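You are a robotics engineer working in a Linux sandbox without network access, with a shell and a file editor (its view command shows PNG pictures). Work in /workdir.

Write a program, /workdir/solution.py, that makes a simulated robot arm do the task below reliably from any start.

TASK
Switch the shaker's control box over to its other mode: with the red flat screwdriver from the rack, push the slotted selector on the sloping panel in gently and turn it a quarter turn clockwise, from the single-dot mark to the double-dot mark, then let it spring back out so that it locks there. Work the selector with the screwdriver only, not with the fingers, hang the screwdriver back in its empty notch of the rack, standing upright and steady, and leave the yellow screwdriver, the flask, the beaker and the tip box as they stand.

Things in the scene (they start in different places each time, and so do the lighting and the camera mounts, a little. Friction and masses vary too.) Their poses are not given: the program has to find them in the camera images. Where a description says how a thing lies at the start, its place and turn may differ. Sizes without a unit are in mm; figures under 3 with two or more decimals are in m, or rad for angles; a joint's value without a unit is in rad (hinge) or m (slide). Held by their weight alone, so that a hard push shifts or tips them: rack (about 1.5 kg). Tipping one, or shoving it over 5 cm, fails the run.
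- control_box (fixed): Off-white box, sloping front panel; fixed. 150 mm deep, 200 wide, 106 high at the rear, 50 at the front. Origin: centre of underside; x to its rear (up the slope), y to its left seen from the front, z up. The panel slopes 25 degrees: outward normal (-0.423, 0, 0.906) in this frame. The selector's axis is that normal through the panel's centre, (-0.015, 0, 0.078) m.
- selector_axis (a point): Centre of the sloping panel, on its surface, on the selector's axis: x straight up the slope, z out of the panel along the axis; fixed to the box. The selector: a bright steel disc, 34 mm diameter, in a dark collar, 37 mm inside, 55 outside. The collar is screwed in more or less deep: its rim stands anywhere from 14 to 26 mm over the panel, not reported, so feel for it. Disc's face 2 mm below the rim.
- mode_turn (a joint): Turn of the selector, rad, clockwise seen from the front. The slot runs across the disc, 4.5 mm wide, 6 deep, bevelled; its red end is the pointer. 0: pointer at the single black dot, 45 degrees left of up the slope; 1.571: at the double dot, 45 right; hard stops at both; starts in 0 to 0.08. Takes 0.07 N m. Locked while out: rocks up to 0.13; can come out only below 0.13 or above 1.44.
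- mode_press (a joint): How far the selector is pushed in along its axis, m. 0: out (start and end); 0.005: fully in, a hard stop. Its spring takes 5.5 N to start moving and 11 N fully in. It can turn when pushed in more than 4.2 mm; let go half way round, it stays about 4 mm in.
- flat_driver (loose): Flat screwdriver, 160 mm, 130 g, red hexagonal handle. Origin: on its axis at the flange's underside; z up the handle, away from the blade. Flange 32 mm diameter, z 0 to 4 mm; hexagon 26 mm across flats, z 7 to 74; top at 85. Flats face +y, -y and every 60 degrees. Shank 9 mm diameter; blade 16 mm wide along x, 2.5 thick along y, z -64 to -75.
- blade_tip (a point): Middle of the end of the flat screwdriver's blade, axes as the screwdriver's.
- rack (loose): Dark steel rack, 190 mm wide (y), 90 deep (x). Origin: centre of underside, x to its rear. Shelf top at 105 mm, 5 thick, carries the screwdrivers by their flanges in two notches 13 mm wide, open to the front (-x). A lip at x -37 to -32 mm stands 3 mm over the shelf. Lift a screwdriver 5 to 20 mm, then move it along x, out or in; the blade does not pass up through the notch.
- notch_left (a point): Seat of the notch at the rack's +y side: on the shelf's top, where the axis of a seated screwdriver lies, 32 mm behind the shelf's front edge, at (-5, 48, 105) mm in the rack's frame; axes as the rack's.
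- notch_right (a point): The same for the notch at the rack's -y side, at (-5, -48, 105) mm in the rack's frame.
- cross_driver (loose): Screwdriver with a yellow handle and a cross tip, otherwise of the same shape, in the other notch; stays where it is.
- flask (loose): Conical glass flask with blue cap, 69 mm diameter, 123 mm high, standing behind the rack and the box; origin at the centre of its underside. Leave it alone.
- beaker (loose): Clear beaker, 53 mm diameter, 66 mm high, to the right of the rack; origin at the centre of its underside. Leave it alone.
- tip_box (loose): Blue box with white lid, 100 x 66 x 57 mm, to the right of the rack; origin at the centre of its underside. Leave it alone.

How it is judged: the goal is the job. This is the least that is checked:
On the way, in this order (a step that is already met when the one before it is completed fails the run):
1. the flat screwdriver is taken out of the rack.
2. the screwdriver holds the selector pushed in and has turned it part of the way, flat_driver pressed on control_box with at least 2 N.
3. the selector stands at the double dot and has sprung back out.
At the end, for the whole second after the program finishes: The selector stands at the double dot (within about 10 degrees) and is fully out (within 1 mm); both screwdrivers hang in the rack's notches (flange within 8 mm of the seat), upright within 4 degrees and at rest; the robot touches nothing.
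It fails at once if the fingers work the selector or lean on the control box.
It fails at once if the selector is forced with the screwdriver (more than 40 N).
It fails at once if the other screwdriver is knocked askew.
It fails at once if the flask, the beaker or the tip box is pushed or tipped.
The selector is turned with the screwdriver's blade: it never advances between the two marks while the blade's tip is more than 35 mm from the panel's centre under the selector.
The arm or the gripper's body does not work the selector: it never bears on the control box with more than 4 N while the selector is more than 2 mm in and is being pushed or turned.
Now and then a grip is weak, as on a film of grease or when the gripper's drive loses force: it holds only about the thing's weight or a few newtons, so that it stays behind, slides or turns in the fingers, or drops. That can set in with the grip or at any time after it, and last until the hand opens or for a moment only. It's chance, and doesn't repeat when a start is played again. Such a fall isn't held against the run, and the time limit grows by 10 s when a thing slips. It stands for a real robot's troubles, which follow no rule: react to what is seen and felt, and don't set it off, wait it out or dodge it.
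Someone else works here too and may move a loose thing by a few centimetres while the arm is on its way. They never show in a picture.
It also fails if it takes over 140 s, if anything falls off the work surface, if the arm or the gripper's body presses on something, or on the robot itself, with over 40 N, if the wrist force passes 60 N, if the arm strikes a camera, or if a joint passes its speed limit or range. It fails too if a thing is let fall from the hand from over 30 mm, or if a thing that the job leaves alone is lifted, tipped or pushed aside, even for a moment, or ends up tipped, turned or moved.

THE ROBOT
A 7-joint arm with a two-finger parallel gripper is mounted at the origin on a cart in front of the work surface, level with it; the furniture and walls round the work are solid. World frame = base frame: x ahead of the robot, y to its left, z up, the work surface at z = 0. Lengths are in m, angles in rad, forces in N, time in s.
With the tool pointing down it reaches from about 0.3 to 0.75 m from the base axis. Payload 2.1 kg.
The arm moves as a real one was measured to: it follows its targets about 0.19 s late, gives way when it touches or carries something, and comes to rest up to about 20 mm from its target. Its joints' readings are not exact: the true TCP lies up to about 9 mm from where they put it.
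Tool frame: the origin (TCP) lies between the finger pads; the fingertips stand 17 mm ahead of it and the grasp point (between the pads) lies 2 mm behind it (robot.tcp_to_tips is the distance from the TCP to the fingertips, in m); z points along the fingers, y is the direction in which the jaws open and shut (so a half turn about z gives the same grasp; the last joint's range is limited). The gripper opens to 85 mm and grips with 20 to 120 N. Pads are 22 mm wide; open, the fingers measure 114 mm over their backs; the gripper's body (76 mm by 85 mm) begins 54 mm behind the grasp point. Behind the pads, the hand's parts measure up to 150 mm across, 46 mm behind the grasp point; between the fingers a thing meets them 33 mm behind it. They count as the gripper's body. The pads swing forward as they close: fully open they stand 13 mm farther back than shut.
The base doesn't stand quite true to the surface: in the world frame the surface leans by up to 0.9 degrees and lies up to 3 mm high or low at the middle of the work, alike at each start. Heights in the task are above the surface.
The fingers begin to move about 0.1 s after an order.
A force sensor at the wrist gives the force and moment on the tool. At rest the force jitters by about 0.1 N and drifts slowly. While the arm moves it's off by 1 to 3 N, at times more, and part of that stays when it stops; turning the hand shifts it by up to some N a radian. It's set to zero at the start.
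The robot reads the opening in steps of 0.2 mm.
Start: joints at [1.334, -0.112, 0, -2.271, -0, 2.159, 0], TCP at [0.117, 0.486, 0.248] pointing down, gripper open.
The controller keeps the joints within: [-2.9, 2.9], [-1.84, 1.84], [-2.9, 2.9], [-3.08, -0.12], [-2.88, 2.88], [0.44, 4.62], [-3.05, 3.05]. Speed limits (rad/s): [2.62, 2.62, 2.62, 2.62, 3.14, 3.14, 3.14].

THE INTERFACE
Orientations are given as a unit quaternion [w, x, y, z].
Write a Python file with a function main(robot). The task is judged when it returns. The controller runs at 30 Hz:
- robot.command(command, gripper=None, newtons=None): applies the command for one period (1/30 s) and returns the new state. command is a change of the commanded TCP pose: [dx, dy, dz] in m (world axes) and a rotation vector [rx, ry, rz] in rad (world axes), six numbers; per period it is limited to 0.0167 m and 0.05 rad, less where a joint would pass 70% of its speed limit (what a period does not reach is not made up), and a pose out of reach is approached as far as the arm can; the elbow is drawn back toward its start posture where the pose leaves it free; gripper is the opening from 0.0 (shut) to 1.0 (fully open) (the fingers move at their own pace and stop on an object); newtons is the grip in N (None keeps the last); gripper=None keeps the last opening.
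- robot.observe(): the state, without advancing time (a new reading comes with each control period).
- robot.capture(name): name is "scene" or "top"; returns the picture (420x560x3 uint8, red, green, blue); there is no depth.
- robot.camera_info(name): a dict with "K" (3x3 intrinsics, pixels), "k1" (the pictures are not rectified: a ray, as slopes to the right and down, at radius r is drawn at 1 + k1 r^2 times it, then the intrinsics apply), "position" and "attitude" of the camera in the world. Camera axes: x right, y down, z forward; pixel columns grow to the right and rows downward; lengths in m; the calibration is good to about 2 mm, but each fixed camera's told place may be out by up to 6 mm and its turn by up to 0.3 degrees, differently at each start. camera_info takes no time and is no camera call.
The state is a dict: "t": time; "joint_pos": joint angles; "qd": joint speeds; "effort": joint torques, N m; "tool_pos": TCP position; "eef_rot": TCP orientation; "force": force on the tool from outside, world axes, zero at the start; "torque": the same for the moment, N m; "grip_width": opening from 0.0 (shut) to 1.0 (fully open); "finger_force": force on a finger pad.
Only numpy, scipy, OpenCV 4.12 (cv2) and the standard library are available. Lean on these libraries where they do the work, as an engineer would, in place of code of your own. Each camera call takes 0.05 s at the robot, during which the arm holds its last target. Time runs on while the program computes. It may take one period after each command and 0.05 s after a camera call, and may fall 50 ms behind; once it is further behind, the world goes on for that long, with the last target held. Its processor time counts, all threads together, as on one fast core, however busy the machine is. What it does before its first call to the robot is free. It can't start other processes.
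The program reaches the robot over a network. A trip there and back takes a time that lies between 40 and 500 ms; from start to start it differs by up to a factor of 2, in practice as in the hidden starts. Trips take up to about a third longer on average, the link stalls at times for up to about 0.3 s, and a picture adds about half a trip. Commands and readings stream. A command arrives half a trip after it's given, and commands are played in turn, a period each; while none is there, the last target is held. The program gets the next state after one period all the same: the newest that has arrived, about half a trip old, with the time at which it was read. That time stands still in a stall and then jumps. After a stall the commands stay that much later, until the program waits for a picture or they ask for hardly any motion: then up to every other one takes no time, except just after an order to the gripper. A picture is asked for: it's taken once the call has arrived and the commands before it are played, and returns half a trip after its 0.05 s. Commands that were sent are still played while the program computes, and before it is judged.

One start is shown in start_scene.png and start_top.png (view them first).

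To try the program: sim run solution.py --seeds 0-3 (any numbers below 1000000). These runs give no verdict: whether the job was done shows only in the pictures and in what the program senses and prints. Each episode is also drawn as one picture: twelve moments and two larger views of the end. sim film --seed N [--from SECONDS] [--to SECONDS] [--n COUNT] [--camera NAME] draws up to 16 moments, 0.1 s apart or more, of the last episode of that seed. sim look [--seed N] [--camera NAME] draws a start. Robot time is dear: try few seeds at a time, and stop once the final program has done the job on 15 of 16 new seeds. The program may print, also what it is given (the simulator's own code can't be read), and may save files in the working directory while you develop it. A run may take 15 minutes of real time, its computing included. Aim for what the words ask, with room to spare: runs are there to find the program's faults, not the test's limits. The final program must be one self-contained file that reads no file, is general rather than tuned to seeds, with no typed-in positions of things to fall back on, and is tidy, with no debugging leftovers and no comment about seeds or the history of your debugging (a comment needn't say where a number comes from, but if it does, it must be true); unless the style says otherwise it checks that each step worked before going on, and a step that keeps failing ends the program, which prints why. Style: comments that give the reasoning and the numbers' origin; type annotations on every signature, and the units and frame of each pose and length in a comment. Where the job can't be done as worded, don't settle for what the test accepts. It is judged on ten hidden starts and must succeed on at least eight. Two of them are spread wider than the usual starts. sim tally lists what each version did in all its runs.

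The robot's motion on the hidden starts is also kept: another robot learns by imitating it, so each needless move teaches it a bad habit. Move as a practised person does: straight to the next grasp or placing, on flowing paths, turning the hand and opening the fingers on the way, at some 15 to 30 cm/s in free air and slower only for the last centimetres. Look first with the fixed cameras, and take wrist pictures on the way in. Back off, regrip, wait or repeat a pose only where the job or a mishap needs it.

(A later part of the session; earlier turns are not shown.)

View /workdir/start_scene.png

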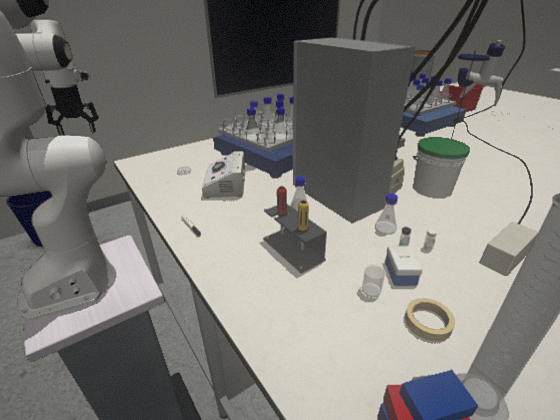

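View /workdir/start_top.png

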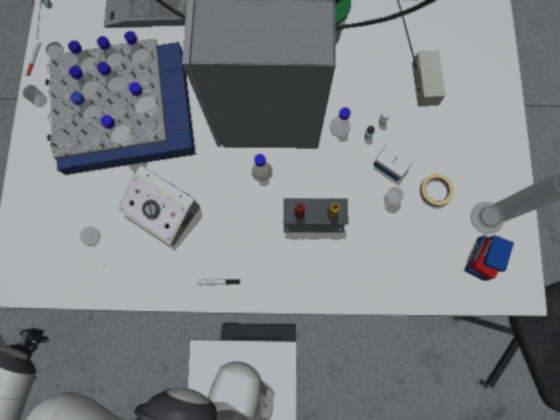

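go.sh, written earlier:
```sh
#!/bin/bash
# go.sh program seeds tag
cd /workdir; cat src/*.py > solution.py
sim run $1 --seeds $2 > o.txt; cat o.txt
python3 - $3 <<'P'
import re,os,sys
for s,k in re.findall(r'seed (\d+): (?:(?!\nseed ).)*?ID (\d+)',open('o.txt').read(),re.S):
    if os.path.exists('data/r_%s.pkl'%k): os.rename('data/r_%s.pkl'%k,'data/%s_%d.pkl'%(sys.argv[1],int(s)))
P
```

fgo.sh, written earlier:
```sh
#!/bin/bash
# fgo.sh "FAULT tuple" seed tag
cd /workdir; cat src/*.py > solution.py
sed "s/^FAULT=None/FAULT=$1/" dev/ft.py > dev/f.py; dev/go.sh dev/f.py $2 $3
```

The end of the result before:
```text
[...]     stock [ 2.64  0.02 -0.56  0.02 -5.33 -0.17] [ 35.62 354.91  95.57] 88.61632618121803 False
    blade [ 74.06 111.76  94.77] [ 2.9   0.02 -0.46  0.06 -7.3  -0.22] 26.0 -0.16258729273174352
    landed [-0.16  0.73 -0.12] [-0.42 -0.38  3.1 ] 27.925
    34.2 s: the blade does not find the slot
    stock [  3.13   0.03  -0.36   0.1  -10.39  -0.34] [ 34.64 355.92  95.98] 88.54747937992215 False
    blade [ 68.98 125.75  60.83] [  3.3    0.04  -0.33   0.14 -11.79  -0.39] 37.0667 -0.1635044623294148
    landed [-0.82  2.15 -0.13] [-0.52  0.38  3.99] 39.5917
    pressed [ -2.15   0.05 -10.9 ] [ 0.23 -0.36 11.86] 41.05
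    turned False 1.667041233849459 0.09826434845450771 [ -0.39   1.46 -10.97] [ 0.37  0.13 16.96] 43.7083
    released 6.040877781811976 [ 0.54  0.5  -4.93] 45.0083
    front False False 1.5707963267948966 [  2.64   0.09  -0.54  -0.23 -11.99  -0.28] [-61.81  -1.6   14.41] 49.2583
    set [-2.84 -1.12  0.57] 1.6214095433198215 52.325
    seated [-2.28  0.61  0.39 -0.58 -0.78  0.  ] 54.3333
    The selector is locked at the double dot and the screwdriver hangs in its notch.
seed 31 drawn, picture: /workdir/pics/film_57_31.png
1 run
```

```bash
cd /workdir && export OMP_NUM_THREADS=1 && python3 - <<'P'
import sys; sys.path.insert(0,'dev')
from ed import *
J='src/d_job.py'
between(J,'    def take_out(','    # ---- working the selector','''    def take_out(self) -> None:
        """Lift the screwdriver, taking a new hold if it stays behind, and draw it out of the notch."""
        arm, scene = self.arm, self.scene
        axes, down = scene.seat_pose(scene.state)[:3, :3], arm.goal
        for _ in range(3):
            arm.glide([(pose(axes @ (0, 0, LIFT)) @ down, 0.03)], np.eye(4))
            pictures = self.look()
            known, hidden_foot = scene.belief.copy(), scene.foot_is_hidden(pictures[-1])
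            slipped, height = self.check_held(pictures), self.off_seat(scene.state)[2]
            scene.belief = known  # over the box it is seen far better than here
            weightless = (self.unladen - arm.force())[2] < WEIGHT / 2
            print('lifted', hidden_foot, slipped, weightless, height, arm.state['finger_force'])  #DBG
            # A handle that stayed behind would drag the rack along by its lip.
            if not (self.grip_is_weak() or (slipped and height < 0.006) or (hidden_foot and weightless)):
                self.carry_along([(pose(axes @ (-OUT, 0, 0)) @ arm.goal, 0.055)], limit=3.5)
                return
            self.report("the handle slipped as it was lifted")
            if height > 0.003:
                arm.glide([(pose(axes @ (0, 0, max(LIFT - height, 0))) @ down, 0.03)], np.eye(4))
            self.open_hand()
            arm.glide([(down, 0.03)], np.eye(4))
            self.grip_flats()
        raise Mishap("the handle keeps slipping")

''')
between(J,"        self.close_hand()\n        print('grip'","        # The pads centre the handle",'''        self.grip_flats()
        print('grip', arm.opening * 1e3, arm.state['finger_force'], arm.force() - self.unladen, gap(arm.tool, goal) * 1e3, arm.state['t'])  #DBG
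        self.grasp_heading, self.blade_misfits, self.aside = heading(goal[:3, 0]), np.zeros(3), 0.0
''')
edit(J,'''    def grasp(self, first_view''','''    def grip_flats(self) -> None:
        for _ in range(2):
            self.close_hand()
            if not self.grip_is_weak() and ON_FLATS[0] < self.arm.opening < ON_FLATS[1]:
                return
            self.open_hand()
        self.scene.seat_driver()
        raise Mishap("the grip is not firm on the handle's flats")

    def grasp(self, first_view''',
'''        for _ in range(45):
            arm.step(arm.goal, opening=0''','''        for _ in range(60):
            arm.step(arm.goal, opening=0''',
'''        arm.wait(0.1)
        arm.least_grip = np.inf
''','''        arm.wait(0.1)
        arm.least_grip, arm.payload = np.inf, WEIGHT
''','arm.payload, self.rehang = WEIGHT, True','self.rehang = True',
'''    def as_read(self''','''    def report(self, trouble: object) -> None:
        print(f"{self.arm.state['t']:.1f} s: {trouble}")

    def as_read(self''',
'''                print(f"{self.arm.state['t']:.1f} s: {mishap}")
''','''                self.report(mishap)
''',
'''        self.check_seated(pictures[-1])
''','''        self.rehang = not (scene.hangs_in_notch(pictures[-1]) and scene.is_seated())
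        print('seated', scene.state[DRIVER] * 1e3, self.arm.state['t'])  #DBG
        if self.rehang:
            raise Mishap("the screwdriver is not seen upright on its seat")
''',
'''                self.check_seated(side_view)
''','''                self.rehang = not scene.is_seated()
''',
'''        if not arm.swing(posture_for(self.tool_over_seat((-OUT, 0, 0.19), self.hanging_turn())), halt=self.hand_is_empty):
''','''        upright = posture_for(self.tool_over_seat((-OUT, 0, 0.19), self.hanging_turn()))
        if upright is None:
            raise Failure("the arm cannot hold the screwdriver upright in front of its notch")
        if not arm.swing(upright, halt=self.hand_is_empty):
''')
between(J,'    def check_seated(','    # ---- after a mishap','')
edit('src/b_vision.py','''    def new_lines(''','''    def is_seated(self) -> bool:
        """Whether it was last seen to hang well inside the 8 mm and 4 degrees that are allowed (task)."""
        error = self.state[DRIVER]
        return bool(np.linalg.norm(error[:3]) < 0.0065 and np.linalg.norm(error[3:5]) < np.radians(3))

    def new_lines(''')
P
dev/fgo.sh "('take_out',1,2,26.3,None)" 32 f5; dev/go.sh dev/t2.py 33-37 t7
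```

```text
seed 32: ran (40.74 s, 0.82 s of it while the program computed)
  peaks (forces smoothed over 0.04 s; joint_speed as a share of its limit): {'wrist_N': 20.53, 'joint_speed': 0.48}
  printed:
    ID 302520
    selector 0.04000000000000001 -1 [0.45 0.19 0.29]
    moved False [ 0.45 -0.08  0.44] [ 1.18 -0.38  1.32  0.08  0.01 -0.21  0.47]
    grip 24.894847775175645 88.77852754667401 [-0.3   0.25  0.21] [-0.71 -0.51 -1.07 -1.12  0.43 -2.49] 8.5333
    FAULT 8.5667
    lifted False False False 0.011168132762183425 5.2841389512468595
    10.1 s: the handle slipped as it was lifted
    lifted False False False 0.011984119040046481 88.3097351268648
    blade [85.82 45.19 83.51] [ 2.38  0.02 -0.93 -0.04 -0.3  -0.01] 19.5833 -0.6897474062464998
    landed [-0.41 -0.44 -3.66] [-0.09 -0.33 -0.13] 22.7417
    pressed [  1.75  -0.93 -10.01] [-0.35 -0.84 13.22] 24.0583
    turned False 1.6523560431632354 0.06752126742365623 [  0.47  -2.8  -10.19] [-0.61  0.7  18.56] 26.8
    released 5.518929249916968 [ 0.52 -2.91 -4.26] 28.475
    front False False 1.5600000000000003 [ 1.88  0.02 -0.88 -0.09  3.43 -0.04] [-60.72  -1.02  11.55] 33.6333
    set [-1.86  0.35 -0.34] 2.311204159241142 36.925
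    seated [-1.37  0.53 -0.37  0.09 -0.08  0.  ] 39.1
    The selector is locked at the double dot and the screwdriver hangs in its notch.
seed 32 drawn, picture: /workdir/pics/film_58_32.png
1 run
seed 33: ran (35.83 s, 0.59 s of it while the program computed)
  peaks (forces smoothed over 0.04 s; joint_speed as a share of its limit): {'wrist_N': 16.24, 'joint_speed': 0.5}
  printed:
    ID 190516
    selector 0.10000000000000003 1 [ 0.43  0.13 -0.48]
    moved False [ 0.57 -0.14  0.19] [-0.89  0.83 -0.83 -0.55  1.26 -0.    1.76]
    grip 24.894847775175645 88.46876135095954 [-0.02 -0.02 -0.63] [ 0.29  0.16 -0.44  0.13  0.55  0.66] 8.8167
    lifted False False False 0.011544874602086183 88.2256499491632
    blade [ 41.88 100.75  70.65] [-0.01  0.1  -0.07 -0.65  0.02  0.18] 15.5167 -0.25274105762396604
    landed [-1.13  1.81 -4.01] [ 0.1  -0.17 -0.52] 17.825
    pressed [ -1.64   2.3  -12.82] [ 0.53 -1.25 13.4 ] 19.275
    turned False 1.5501922647595294 0.09992795049180461 [ -3.38   4.83 -12.74] [-1.22 -0.22 15.82] 21.8583
    released 5.366182252641627 [-2.29  1.52 -6.72] 23.7917
    front False False None [ 0.78  0.09 -0.05 -0.51  0.62  0.15] [-59.86  -6.37  13.52] 28.0417
    set [0.31 1.13 0.25] 0.889894524466713 31.7583
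    seated [ 0.55  0.46  0.14 -0.18 -0.16  0.  ] 34.1833
    The selector is locked at the double dot and the screwdriver hangs in its notch.
seed 34: ran (36.44 s, 0.62 s of it while the program computed)
  peaks (forces smoothed over 0.04 s; joint_speed as a share of its limit): {'wrist_N': 16.42, 'joint_speed': 0.4}
  printed:
    ID 960652
    selector 0.060000000000000026 -1 [ 0.51  0.14 -0.42]
    moved False [ 0.56 -0.15  0.63] [ 0.81 -0.54  0.91  0.46 -0.59  1.23 -1.98]
    grip 24.894847775175645 88.22145628742874 [ 0.04 -0.26 -0.68] [ 0.42 -0.28  0.21 -0.89 -0.14 -0.02] 8.6417
    lifted False False False 0.013215869251835571 88.30835091881454
    blade [28.07 64.31 50.62] [-0.7   0.01 -0.29  0.06 -0.03  0.1 ] 17.4 -0.8416711021722516
    landed [-2.33  0.09 -4.07] [-0.09 -0.12 -0.53] 19.675
    pressed [ -1.51   0.16 -11.48] [ 0.06  0.11 13.06] 20.775
    turned False 1.7116269519121636 0.06421903440368001 [ -1.53   2.47 -11.46] [-0.63  0.27 17.22] 23.4417
    released 5.511122780022901 [-0.76  1.41 -5.44] 24.65
    front False False 1.5400000000000003 [-0.26  0.01 -0.08 -0.   -3.31  0.01] [-62.51  -0.79  14.45] 29.75
    set [-2.37 -0.58  0.11] 3.3378096875785657 32.8917
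    seated [ 0.12 -0.87  0.3  -0.24  0.04 -0.  ] 34.9
    The selector is locked at the double dot and the screwdriver hangs in its notch.
seed 35: ran (35.88 s, 0.57 s of it while the program computed)
  peaks (forces smoothed over 0.04 s; joint_speed as a share of its limit): {'wrist_N': 17.04, 'joint_speed': 0.39}
  printed:
    ID 393143
    selector 0.020000000000000018 -1 [0.6  0.09 0.2 ]
    moved False [ 0.47 -0.33  0.22] [-0.1  -0.28  0.15 -0.21  0.82 -0.97 -0.02]
    grip 24.894847775175645 88.20260055013932 [-0.06 -0.   -0.86] [ 0.64  0.65  0.08  0.28 -0.03  3.15] 8.7583
    lifted False False False 0.012686996675434492 88.26750080916099
    blade [108.96  87.57  54.96] [-0.79 -0.01 -0.15 -0.07  4.25 -0.08] 16.2 0.10391535195426489
    landed [-1.79 -0.65 -1.2 ] [ 0.16 -0.37  2.61] 18.7583
    pressed [ -2.49  -1.02 -12.  ] [ 0.85  0.45 13.75] 20.0833
    turned False 1.7254900124047698 0.09382717521231566 [  0.95   1.57 -11.91] [ 1.63 -0.15 14.68] 22.7333
    released 5.968304768351154 [ 1.47 -0.01 -5.78] 23.8917
    front False False 1.5600000000000003 [-0.02 -0.03 -0.14 -0.04  5.12 -0.08] [-61.59   0.26  12.54] 29.3583
    set [-1.39  0.17 -0.8 ] 2.7178074276725477 32.4333
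    seated [-0.79 -0.33 -0.33 -0.5  -0.35  0.  ] 34.3333
    The selector is locked at the double dot and the screwdriver hangs in its notch.
seed 36: ran (41.8 s, 0.97 s of it while the program computed)
  peaks (forces smoothed over 0.04 s; joint_speed as a share of its limit): {'wrist_N': 23.88, 'joint_speed': 0.48}
  printed:
    ID 004247
    selector 1.3877787807814457e-17 1 [ 0.43  0.09 -0.08]
    moved False [ 0.46 -0.21 -0.09] [-0.88 -0.13 -0.82 -0.1   1.16 -0.47  1.89]
    grip 24.894847775175645 88.50789598189294 [-0.5   0.14  1.81] [-0.4  -0.51 -0.28 -1.35  1.06 -0.92] 7.7417
    lifted False False False 0.01174826616730483 88.24790658429265
    blade [45.59 86.86 73.76] [ 1.47  0.02  0.18 -0.16 -2.57  0.18] 13.4667 -0.29065839343218375
    landed [-1.15 -2.6  -0.57] [-0.01 -0.36  2.92] 15.4417
    drop [-1.77 -0.17 -4.18] [ 0.   -5.07 -2.22] [0.39 1.78 0.54] 16.4833
    pressed [ -3.18   0.08 -11.6 ] [-0.96  1.83 13.08] 17.4333
    turned False 1.7204380576027236 0.09122822155103225 [  1.78   5.74 -11.64] [-1.17  4.23 21.16] 20.1083
    released 5.733747509143628 [ 2.61  0.23 -5.61] 21.6083
    front False False 1.5600000000000003 [ 0.51  0.04  0.37 -0.32  3.84  0.18] [-51.53  -5.03  16.93] 25.025
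    blocked [-17.3   -1.32  15.16] [0.2  0.91 0.15] 26.5833
    27.4 s: the shank has missed the notch
    stock [-0.14  0.06  0.41 -0.43  9.93  0.24] [-51.68  -0.89  12.72] 88.59532730653882 False
    front False False 1.5600000000000003 [-0.48  0.07  0.47 -0.48 13.83  0.23] [-51.36   0.68  13.34] 30.225
    set [3.27 2.68 2.99] 0.35387243975169014 37.8917
    seated [ 1.26  0.82  0.26 -0.04 -0.07  0.02] 40.3083
    The selector is locked at the double dot and the screwdriver hangs in its notch.
seed 37: ran (37.06 s, 0.56 s of it while the program computed)
  peaks (forces smoothed over 0.04 s; joint_speed as a share of its limit): {'wrist_N': 18.38, 'joint_speed': 0.51}
  printed:
    ID 408695
    selector 0.04000000000000001 -1 [0.53 0.26 0.02]
    moved False [ 0.48 -0.31 -0.16] [ 0.35  1.11  0.28 -0.97  0.98 -2.21  2.49]
    grip 24.894847775175645 88.63330485764891 [-0.06  0.01  0.47] [ 0.56  0.55 -0.11  0.87 -0.46  3.23] 8.6833
    lifted False False False 0.01230060456905202 88.35426210891455
    blade [46.87 41.73 57.04] [ 1.06  0.03 -0.1  -0.21 -2.89  0.06] 16.2667 0.060967970056147715
    blade [40.29 58.29 61.85] [ 0.85  0.03 -0.3  -0.26 -3.56  0.1 ] 18.075 0.7088464801108945
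    landed [-1.54 -0.7  -3.63] [ 0.27  0.18 -0.78] 20.125
    pressed [  0.05  -0.33 -10.02] [ 0.58  0.29 12.4 ] 21.225
    turned False 1.6737236098892843 0.08114997765548959 [  0.22  -1.42 -10.  ] [-1.15 -1.47 17.99] 23.775
    released 4.61982193254229 [ 0.38 -2.   -4.01] 25.2917
    front False False 1.5400000000000003 [ 0.85 -0.   -0.58 -0.11 -6.19  0.08] [-57.03  -2.17  14.59] 30.625
    set [-1.43  0.42  0.16] 2.165822309047242 33.5833
    seated [-2.04  0.96  0.42 -0.02  0.13 -0.01] 35.5333
    The selector is locked at the double dot and the screwdriver hangs in its notch.
seed 33 drawn, picture: /workdir/pics/film_63_33.png
seed 34 drawn, picture: /workdir/pics/film_63_34.png
seed 35 drawn, picture: /workdir/pics/film_63_35.png
seed 36 drawn, picture: /workdir/pics/film_63_36.png
seed 37 drawn, picture: /workdir/pics/film_63_37.png
5 run
```

```bash
cd /workdir && export OMP_NUM_THREADS=1 && sed -i 's/np.clip(E\[k,:3\]\*1e3,-6,6)/np.clip(E[k,:3]*1e3,-16,16)/' dev/lp.py && python3 dev/lp.py t7_36 10 41; python3 - <<'P'
import sys; sys.path.insert(0,'dev')
from lib import *
D=pickle.load(open('data/t7_36.pkl','rb')); L=D['log']; t=np.array([l[2]['t'] for l in L]); q=np.array([l[2]['joint_pos'] for l in L]); qd=np.array([l[2]['qd'] for l in L])
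post=S.START_JOINTS.copy(); Q=[]; st=[]
for a,b in zip(L,L[1:]):
    c,J=S.reach_toward(post,b[0]); post=post+c; Q.append(post); g=S.gap(b[1],a[1]); st.append([np.linalg.norm(g[:3])/.0167,np.linalg.norm(g[3:])/.05,np.abs(np.linalg.pinv(J)@g).max()*30/1.83])
plot('pics/p3.png',[('q',t,q),('qd',t,qd),('posture-q',t[1:],np.clip(np.array(Q)-q[1:],-.2,.2)),('cmd share',t[1:],np.array(st))],H=260)
P
```

View /workdir/pics/p.png

View /workdir/pics/p3.png

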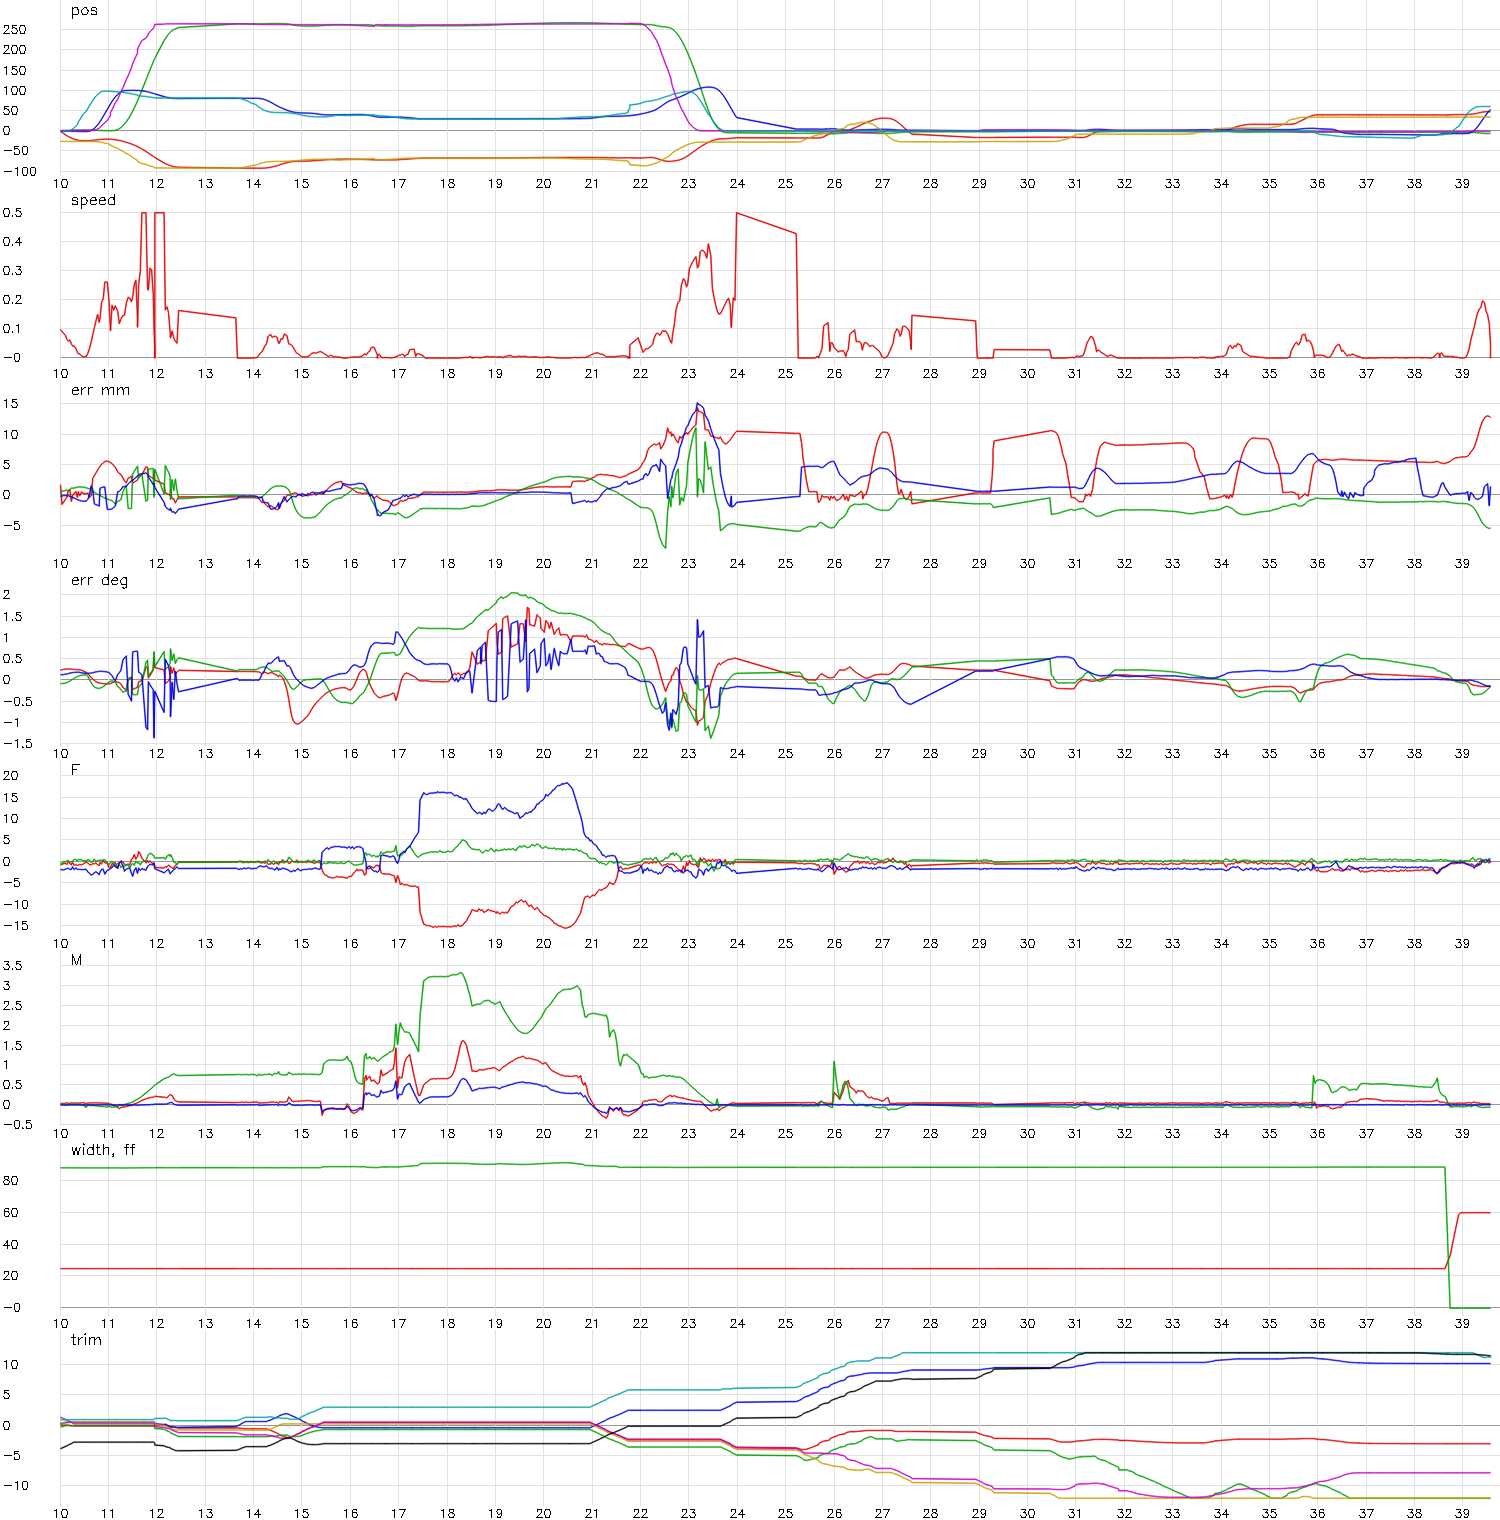

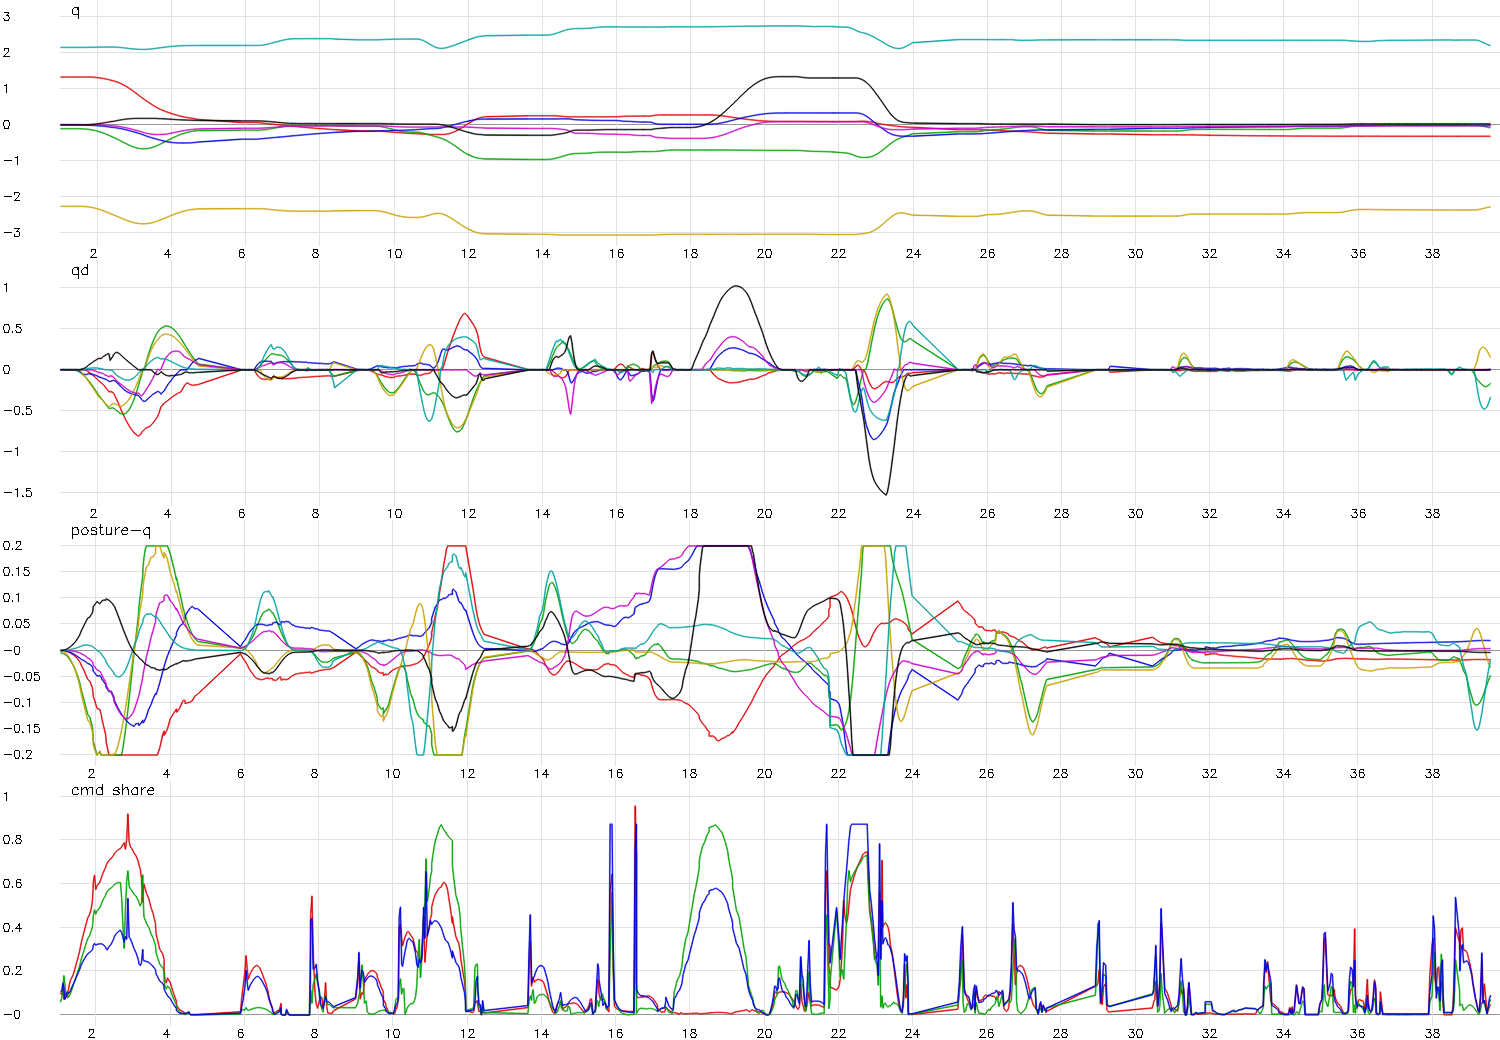

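```bash
cd /workdir && export OMP_NUM_THREADS=1 && python3 - <<'P'
import sys; sys.path.insert(0,'dev')
from lib import *
from pv import pics
for f in sorted(glob.glob('data/t[567]_*.pkl')+glob.glob('data/[fg]*_*.pkl')):
    D=pickle.load(open(f,'rb')); L=D['log']; t=np.array([l[2]['t'] for l in L]); q=np.array([l[2]['joint_pos'] for l in L]); P=D['pics']
    x=P[3]['scene']['belief'][0]; e=[np.linalg.norm(np.array(p['state']['tool_pos'])-L[p['n']-1][0][:3,3])*1e3 for p in P if p['name']=='scene' and p['n']]
    room=np.minimum(q-S.JOINT_RANGE[:,0],S.JOINT_RANGE[:,1]-q)
    print(f[5:-4].ljust(6),x[S.BOX],'r %.3f'%np.hypot(*x[S.BOX][:2]),x[S.RACK],'q4 first %.2f'%q[t<5,3].min(),'room',room.min(0)[[1,3,5,6]],'q4max %.2f'%q[:,3].max(),np.round(e,1))
B=[]
for i in range(20):
    s=S.Scene(); s.survey(*start(i)); B.append(np.r_[s.state[S.BOX],np.hypot(*s.state[S.BOX][:2]),s.state[S.RACK]])
print(np.min(B,0),np.max(B,0))
P
```

```text
f1_24  [0.52 0.09 0.2 ] r 0.524 [ 0.43 -0.25 -0.18] q4 first -2.86 room [0.97 0.22 0.75 0.45] q4max -1.59 [2.3 1.4 1.4 0.9 1.3 3.9 1.2 0.8 1.1 1.7 2.3 5.7 4.9 2.9]
f1_25  [ 0.4   0.2  -0.19] r 0.451 [ 0.48 -0.16  0.38] q4 first -2.74 room [1.01 0.18 1.42 0.61] q4max -2.13 [1.4 4.5 1.1 1.1 2.2 4.2 2.8 0.6 2.2 1.1 2.9 3.7 2.6 2.7]
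f2_24  [0.52 0.09 0.2 ] r 0.524 [ 0.43 -0.25 -0.18] q4 first -2.86 room [0.97 0.22 1.01 0.62] q4max -1.82 [2.2 1.5 2.1 0.8 1.2 2.4 1.5 3.8 1.7 1.4 3.1]
f2_26  [ 0.55  0.13 -0.07] r 0.570 [ 0.41 -0.28 -0.23] q4 first -2.84 room [1.03 0.24 1.39 0.65] q4max -2.12 [1.5 2.1 1.6 1.8 1.3 1.2 1.3 3.7]
f3_27  [0.5  0.21 0.31] r 0.541 [ 0.47 -0.14 -0.58] q4 first -2.68 room [1.29 0.4  1.54 2.24] q4max -2.05 [1.8 3.3 3.3 2.6 1.  3.9 3.9 3.7 3.5 3.3 3.  2.7]
f3_28  [0.56 0.35 0.24] r 0.656 [ 0.47 -0.27  0.45] q4 first -2.81 room [1.08 0.27 1.62 1.98] q4max -2.27 [1.9 1.9 1.4 0.6 2.9 2.8 1.8 2.6 1.7 3.2]
f4_11  [0.49 0.27 0.04] r 0.560 [ 0.42 -0.26 -0.74] q4 first -2.81 room [1.1  0.27 1.64 1.1 ] q4max -2.27 [3.1 6.  5.9 2.  2.  1.5 0.7 2.2 4. ]
f4_27  [0.5  0.21 0.31] r 0.541 [ 0.47 -0.14 -0.58] q4 first -2.68 room [1.27 0.25 1.57 1.56] q4max -2.11 [1.8 3.2 2.  4.2 4.4 3.8 3.2]
f4_28  [0.56 0.35 0.24] r 0.656 [ 0.47 -0.27  0.45] q4 first -2.81 room [1.08 0.27 1.62 2.  ] q4max -2.27 [1.9 1.9 1.5 1.4 3.1 3.  1.7 2.3 2.1 3.7]
f5_32  [0.45 0.19 0.29] r 0.488 [ 0.45 -0.08  0.45] q4 first -2.73 room [0.92 0.1  1.52 1.37] q4max -2.27 [1.9 2.  1.6 2.6 1.2 3. ]
g1_29  [0.44 0.27 0.4 ] r 0.517 [ 0.53 -0.32 -0.01] q4 first -2.74 room [1.11 0.18 1.66 1.05] q4max -1.95 [2.1 3.1 1.1 2.4 4.  2.9 3.7]
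g2_30  [0.43 0.27 0.11] r 0.509 [ 0.54 -0.11 -0.31] q4 first -2.69 room [1.21 0.26 1.68 1.2 ] q4max -2.16 [1.2 2.7 3.3 0.8 1.7 1.5 3.2 3.2]
g3_31  [ 0.58  0.05 -0.21] r 0.583 [ 0.48 -0.34 -0.02] q4 first -2.81 room [1.08 0.27 1.62 1.97] q4max -2.08 [1.5 1.4 2.2 2.4 2.1 2.3 2.5 3.2 3.2]
t5_10  [ 0.47  0.12 -0.24] r 0.489 [ 0.57 -0.16  0.24] q4 first -2.62 room [1.16 0.2  1.71 1.33] q4max -2.07 [1.2 5.5 2.4 2.3 3.1 1.2 1.2 1.5 1.5 7.5 3.7]
t5_11  [0.49 0.27 0.04] r 0.560 [ 0.42 -0.26 -0.74] q4 first -2.81 room [1.1  0.27 1.64 1.12] q4max -2.27 [3.  3.9 0.5 1.9 3.5]
t5_12  [ 0.47  0.15 -0.08] r 0.497 [ 0.39 -0.19 -0.33] q4 first -2.82 room [1.06 0.18 1.62 1.57] q4max -2.27 [1.5 2.  1.3 1.4 2.5]
t5_5   [0.49 0.1  0.05] r 0.496 [ 0.53 -0.26 -0.47] q4 first -2.78 room [1.11 0.12 1.63 1.63] q4max -1.98 [0.9 1.5 0.7 2.9 4.2]
t5_6   [ 0.47  0.23 -0.22] r 0.524 [ 0.47 -0.09 -0.3 ] q4 first -2.74 room [1.2  0.34 1.67 1.53] q4max -2.27 [1.7 1.3 1.8 3.6 2.9]
t5_7   [ 0.54  0.31 -0.14] r 0.622 [ 0.47 -0.07  0.47] q4 first -2.68 room [1.27 0.4  1.62 0.78] q4max -2.27 [1.7 1.8 2.  2.5 2.7]
t5_8   [0.52 0.3  0.11] r 0.601 [ 0.63 -0.29 -0.24] q4 first -2.70 room [1.25 0.38 1.53 1.12] q4max -1.45 [0.8 2.4 1.5 4.3 4.1]
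t5_9   [0.44 0.25 0.25] r 0.504 [ 0.6  -0.19  0.45] q4 first -2.65 room [1.03 0.16 1.44 1.86] q4max -1.67 [1.  2.7 2.9 1.8 3.2]
t6_20  [0.42 0.14 0.15] r 0.445 [ 0.49 -0.3   0.45] q4 first -2.80 room [0.62 0.01 1.47 2.24] q4max -1.83 [1.5 3.1 4.5 1.7 3.7 3.7 2.8 2.6 2.7 2.7 2.6]
t6_21  [0.48 0.29 0.14] r 0.555 [ 0.52 -0.16 -0.01] q4 first -2.73 room [1.22 0.29 1.65 0.3 ] q4max -2.11 [1.9 1.8 1.2 1.9 3.6]
t6_22  [0.57 0.18 0.55] r 0.600 [ 0.52 -0.25  0.38] q4 first -2.75 room [1.2  0.33 1.67 1.71] q4max -2.16 [1.4 1.1 2.5 3.4 2.8 3.5 3.5 2.2]
t6_23  [ 0.53  0.23 -0.46] r 0.579 [ 0.61 -0.16  0.13] q4 first -2.58 room [1.41 0.5  1.65 0.5 ] q4max -1.89 [1.5 2.  2.1 2.6 2.4 2.5 2.1 1.5 2.5 3.9]
t7_33  [ 0.43  0.13 -0.48] r 0.445 [ 0.57 -0.14  0.19] q4 first -2.60 room [1.18 0.22 1.69 1.85] q4max -2.05 [2.7 2.3 3.1 6.1 4. ]
t7_34  [ 0.51  0.14 -0.42] r 0.531 [ 0.55 -0.15  0.63] q4 first -2.65 room [1.32 0.43 1.45 1.75] q4max -1.82 [0.9 3.  3.  2.6 3.5]
t7_35  [0.6  0.09 0.2 ] r 0.609 [ 0.47 -0.33  0.22] q4 first -2.84 room [1.02 0.24 1.48 2.22] q4max -1.87 [1.3 3.1 1.2 1.  3.8]
t7_36  [ 0.43  0.09 -0.08] r 0.438 [ 0.46 -0.21 -0.09] q4 first -2.76 room [0.88 0.01 1.66 1.71] q4max -2.27 [ 1.8  1.4  0.6 12.6 11.  11.2 13.4]
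t7_37  [0.53 0.26 0.02] r 0.586 [ 0.49 -0.31 -0.16] q4 first -2.83 room [1.04 0.25 1.59 0.09] q4max -1.95 [1.3 2.  1.8 2.4 3.8 3.5]
[ 0.44  0.04 -0.44  0.49  0.37 -0.29 -0.74] [ 0.56  0.31  0.37  0.62  0.63 -0.07  0.47]
```

```bash
cd /workdir && export OMP_NUM_THREADS=1 && python3 - <<'P'
import sys; sys.path.insert(0,'dev')
from lib import *
rows=[]
for f,a,b in (('t7_36',25.3,27.5),('g1_29',33,36),('f1_24',66,68.3),('t7_33',28.5,31),('g1_29',42,46)):
    D=pickle.load(open('data/%s.pkl'%f,'rb')); L=D['log']; t=np.array([l[2]['t'] for l in L]); k=(t>a)&(t<b); R=S.rack_pose(D['pics'][3]['scene']['belief'][0])[:3,:3]
    F=np.array([l[2]['force'] for l in L])[k]@R; p=np.array([l[2]['tool_pos'] for l in L])[k]@R
    rows.append((f,t[k],np.c_[(F-F[0])[:,:2],(p-p[0])[:,0]*100,(p-p[0])[:,1]*1e3]))
plot('pics/p2.png',rows,H=220)
P
```

View /workdir/pics/p2.png

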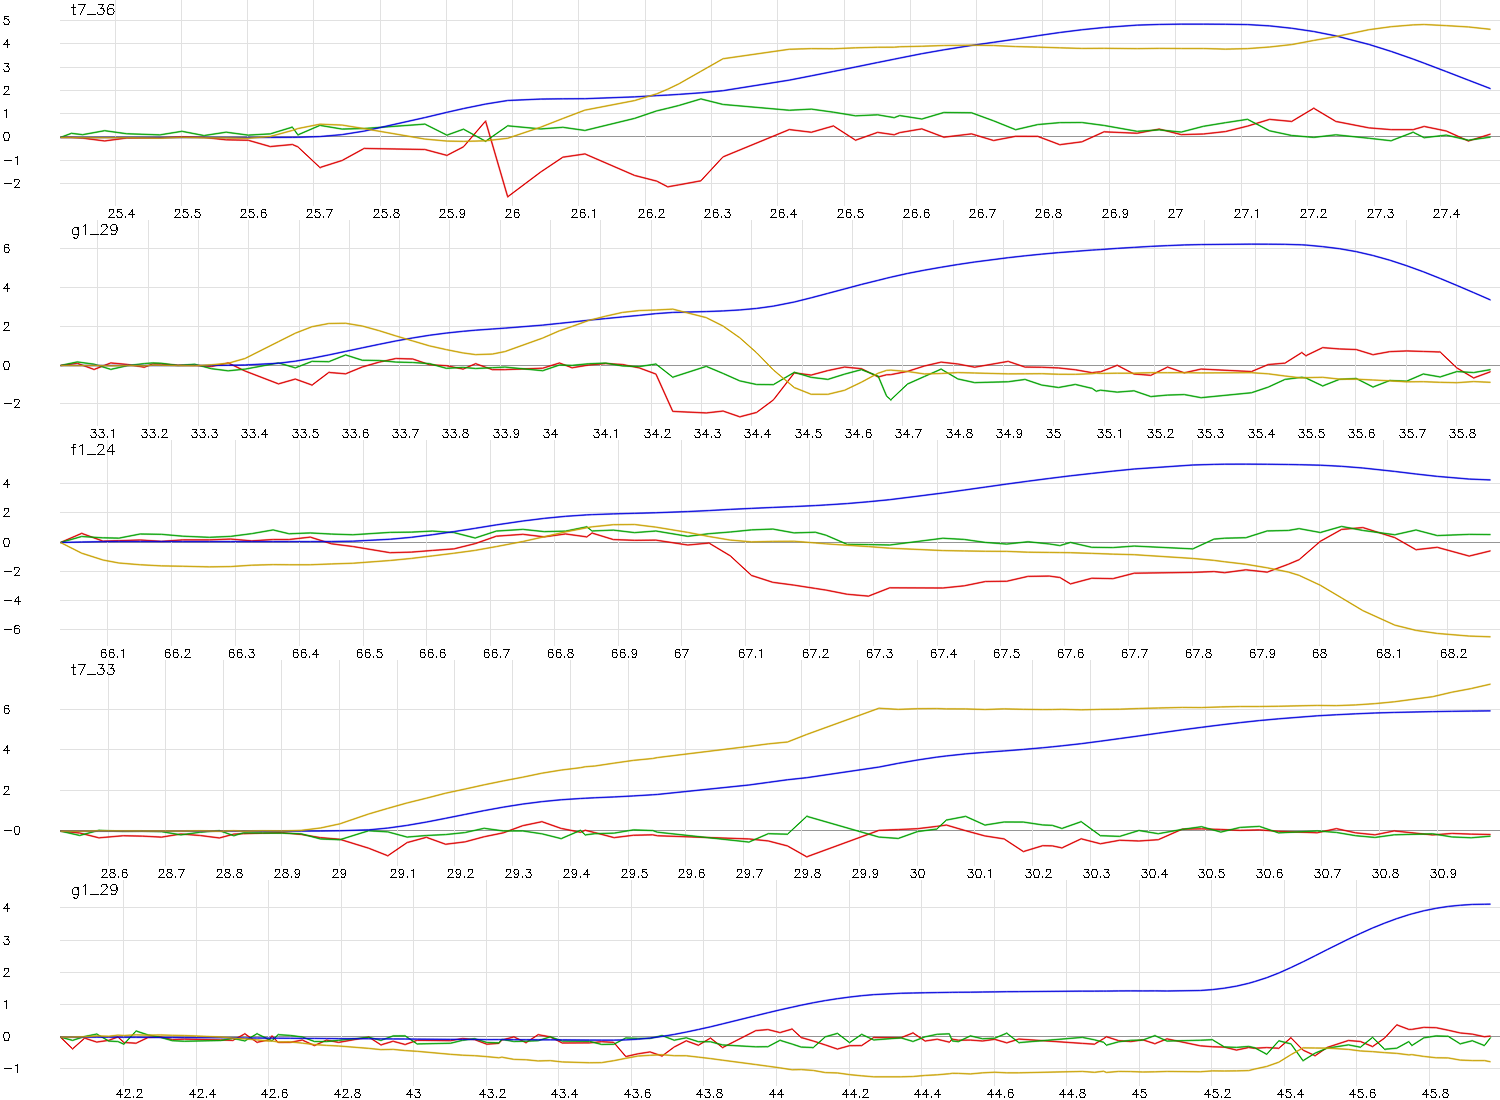

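```bash
cd /workdir && export OMP_NUM_THREADS=1 && python3 - <<'P'
import sys; sys.path.insert(0,'dev')
from ed import *
J='src/d_job.py'
between(J,'        if unsure:\n','    def set_down(','''        def advance(legs: Sequence[tuple[Array, float]], pause: float = 0.0) -> bool:
            if arm.glide(legs, driver, halt=blocked) and not arm.wait(pause, blocked):
                return True
            arm.wait(0.3)  # a corner that was only brushed has let go by then
            return force()[0] > -1.0 and not self.hand_is_empty()

        if unsure:
            self.carry_along([(at(-0.044), 0.03)] if self.is_at(at(-OUT)) else [(at(-OUT), 0.05), (at(-0.044), 0.03)])
            arm.settle(driver)
        free = arm.force(6)
        # The shank would touch the shelf's edge at x = -36.5 mm. Going only 7 mm beyond
        # it until the readings have caught up, a miss barely moves the rack.
        if not (advance([(at(-0.029), 0.015)], arm.delay) and advance([(at(-0.002), 0.03)]) if unsure
                else advance([(at(-0.045), 0.03), (at(-0.002), 0.027)])):
            print('blocked', self.off_seat(self.scene.state) * 1e3, force(), arm.state['t'])  #DBG
            toward_opening = np.copysign(0.003, force()[1])  # as the notch's corner pushes the shank
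            arm.glide([(at(-OUT), 0.06)], driver)
            self.aside += toward_opening
            raise Mishap("the shank has missed the notch")

''')
edit(J,'''        if unsure:
            self.carry_along([(at(-0.044), 0.03)] if self.is_at(at(-OUT)) else [(at(-OUT), 0.05), (at(-0.044), 0.03)])
            arm.settle(driver)
        free = arm.force(6)
        # The shank would touch the shelf's edge at x = -36.5 mm. Going only 7 mm beyond
        # it until the readings have caught up, a miss barely moves the rack.
        if not (advance([(at(-0.029), 0.015)], arm.delay) and advance([(at(-0.002), 0.03)]) if unsure
                else advance([(at(-0.045), 0.03), (at(-0.002), 0.027)])):
''','''        if unsure or abs(self.off_seat(self.scene.state)[1] - self.aside) > 0.003:
            # The shank would touch the shelf's edge at x = -36.5 mm. Going only 7 mm beyond
            # it until the readings have caught up, a miss barely moves the rack.
            self.carry_along([(at(-OUT), 0.05), (at(-0.044), 0.03)])
            arm.settle(driver)
            free = arm.force(6)
            entered = advance([(at(-0.029), 0.015)], arm.delay) and advance([(at(-0.002), 0.03)])
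        else:
            free = arm.force(6)
            entered = advance([(at(-0.045), 0.03), (at(-0.002), 0.027)])
        if not entered:
''',
'''WRIST_READY = -0.45  # rad of the last joint: from here 90 degrees either way and the quarter turn stay in range''',
'''WRIST_READY = -0.75  # rad of the last joint: from here 90 degrees either way and the quarter turn stay in range''',
'''        return face_pose(self.scene.state) @ AIM @ spin(-turn) @ inverse(self.in_hand() @ BLADE_TIP)
''','''        return face_pose(self.scene.state) @ AIM @ self.lean @ spin(-turn) @ inverse(self.in_hand() @ BLADE_TIP)

    def choose_lean(self) -> None:
        """Lean the screwdriver away from the base, off the selector's axis, as far as the elbow needs.

        The panel faces the robot, so that a box close by would fold the elbow up to its limit.
        The slot lets the blade lean by 0.3 rad.
        """
        face = face_pose(self.scene.state)
        axis = np.cross((0, 0, 1), (face[:3, 3] * (1, 1, 0)) @ face[:3, :3])
        pushed = pose((0, 0, 0.040))  # pressing, the controller's target lies this far beyond the face
        for angle in np.arange(12) * 0.02:
            self.lean = pose(rotvec=angle * axis / np.linalg.norm(axis))
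            if min(elbow_room(self.blade_tool(turn) @ pushed) for turn in (0, np.pi / 2)) > 0.07:
                break
        print('lean', angle, [elbow_room(self.blade_tool(turn) @ pushed) for turn in (0, np.pi / 2)])  #DBG
''',
'''        self.misses = 0''','''        self.lean = np.eye(4)  # of the screwdriver at work, in the face's frame
        self.misses = 0''',
'''        if arm.goal[2, 2] > -0.9:  # the hand leans, after it has picked the screwdriver up
            arm.swing(solve_joints(START_JOINTS * (0, 1, 1, 1, 1, 1, 1), hover), APPROACH_OPENING)
''','''        nearest = np.linalg.norm(np.linspace(arm.goal[:2, 3], hover[:2, 3]), axis=1).min()  # m, to the base's axis
        if nearest < 0.26 or arm.goal[2, 2] > -0.9:  # a straight way would fold the elbow up, or the hand leans
            arm.swing(reaching_posture(hover), APPROACH_OPENING)
''')
between(J,'    def line_up(','    def find_slot(','''    def line_up(self) -> None:
        """Bring the blade over the selector and find out which way it lies in the hand."""
        scene = self.scene
        self.choose_lean()
        self.choose_blade()
        above = self.blade_frame() @ pose((0, 0, 0.045))
        # Seen from 11 degrees off a flat, the three possible blades are 16, 12 and 8 mm wide.
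        flat = wrap(heading(carry(inverse(above), scene.backdrop["scene"].told[:3, 3])) - np.pi / 2, np.pi / 3)
        for off in np.radians([-11, 11, -49]):
            self.fly(above @ spin(flat + off * np.copysign(1, flat)) @ inverse(self.in_hand() @ BLADE_TIP), TRAVEL)
            pictures = self.look("top") if off == np.radians(-11) else self.look()
            if self.check_held(pictures) or self.grip_is_weak():
                raise Mishap("the screwdriver slipped on the way to the box")
            if self.misses:
                self.read_selector(pictures)
            self.blade_misfits += scene.blade_misfits(pictures[-1])
            print('blade', self.blade_misfits, scene.state[DRIVER] * 1e3, self.arm.state['t'], self.arm.joints[6])  #DBG
            best, second, _ = np.sort(self.blade_misfits)
            if second - best > 6:
                break
        self.choose_blade()

''')
edit(J,'for off in np.radians([-11, 11, -49]):','for index, off in enumerate(np.radians([-11, 11, -49])):','if off == np.radians(-11) else','if index == 0 else',
'last = solve_joints(self.arm.posture, self.blade_tool(0))[6]','last = reaching_posture(self.blade_tool(0))[6]')
A='src/c_arm.py'
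between(A,'def posture_for(','class Arm:','''def reaching_posture(goal: Array) -> Array:
    """Joint angles (rad) with the elbow up for a world tool pose, whatever their limits."""
    joints = START_JOINTS.copy()
    joints[0] = heading(carry(goal, WRIST))
    joints[6] = wrap(joints[0] - heading(goal[:3, 0]))
    joints = solve_joints(joints, goal)
    joints[6] = wrap(joints[6])
    return joints


def elbow_room(goal: Array) -> float:
    """How far (rad) the elbow is from being folded up to its limit at a world tool pose."""
    return reaching_posture(goal)[3] - JOINT_RANGE[3, 0]


def posture_for(goal: Array) -> Array | None:
    """The joint angles (rad) for a world tool pose; None if the arm cannot take it at ease."""
    joints = reaching_posture(goal)
    room = min(np.min(joints - JOINT_RANGE[:, 0]), np.min(JOINT_RANGE[:, 1] - joints))
    reached = np.abs(gap(goal, link_poses(joints)[-1])).max() < 0.002
    clear = 0.25 < np.linalg.norm(carry(goal, WRIST)[:2]) < 0.68  # m: off its own base, and not at full stretch
    return joints if reached and clear and room > 0.15 else None


''')
edit(A,'''ELBOW_PULL =''','''WRIST = (0, 0, -0.26)  # m, tool frame
ELBOW_PULL =''','WRIST_MASS = 3.3  # kg, lumped 0.25 m behind the TCP','WRIST_MASS = 3.3  # kg, lumped 0.25 m behind the TCP',
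'''        return Picture(name''','''        # Friction leaves the arm up to 4 mm off (measured). Unless it is leaning on something,
        # the rest means that the controller has cut a command short: its target is not where it was sent.
        error = gap(self.tool, self.goal)
        distance = np.linalg.norm(error[:3])
        if name == "scene" and distance > 0.004 and np.linalg.norm(self.force()) < 4:
            self.sent = displaced(self.sent, error * (1 - 0.004 / distance))
        return Picture(name''')
P
python3 - <<'P'
import sys; sys.path.insert(0,'/workdir/dev')
from lib import *
from pv import pics
import copy,types
for f in ('t6_20','t7_36','f5_32','t5_5','t7_33','f1_25','t5_9'):
    P=pics(f); p=[p for p in P if p.scene.held is not None][0]; J=S.Job.__new__(S.Job); J.scene=p.scene; J.arm=types.SimpleNamespace(joints=p.joints,posture=p.joints)
    J.lean=np.eye(4); r=[S.elbow_room(J.blade_tool(t)@S.pose((0,0,.011))) for t in (0,1.57)]; t=time.time(); print(f,np.round(r,2),end=' '); J.choose_lean(); print(time.time()-t)
for x,y,w in ((.40,.05,.4),(.38,.1,0),(.40,0,0)):
    J.scene.state[S.BOX]=x,y,w; J.choose_lean()
P
```

```text
t6_20 [-0. -0.] lean 0.08 [np.float64(0.08788649125101822), np.float64(0.08905822789458062)]
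0.02222585678100586
t7_36 [0.01 0.01] lean 0.06 [np.float64(0.08118811790831115), np.float64(0.08207420025005607)]
0.020042896270751953
f5_32 [0.11 0.11] lean 0.0 [np.float64(0.12653324152272782), np.float64(0.1273477889293666)]
0.006852388381958008
t5_5 [0.13 0.14] lean 0.0 [np.float64(0.15393029572122607), np.float64(0.15524622691933887)]
0.007562875747680664
t7_33 [0.24 0.24] lean 0.0 [np.float64(0.23769245775060632), np.float64(0.23921631053541415)]
0.007818222045898438
f1_25 [0.2 0.2] lean 0.0 [np.float64(0.20122705921418316), np.float64(0.20469552474534192)]
0.006675243377685547
t5_9 [0.19 0.19] lean 0.0 [np.float64(0.20837292832798004), np.float64(0.20936574102824945)]
0.006915569305419922
lean 0.16 [np.float64(0.08420114104623933), np.float64(0.0842118878643987)]
lean 0.18 [np.float64(0.07323659753767275), np.float64(0.07317264464032469)]
lean 0.2 [np.float64(0.08409564659453617), np.float64(0.08408901221676324)]
```

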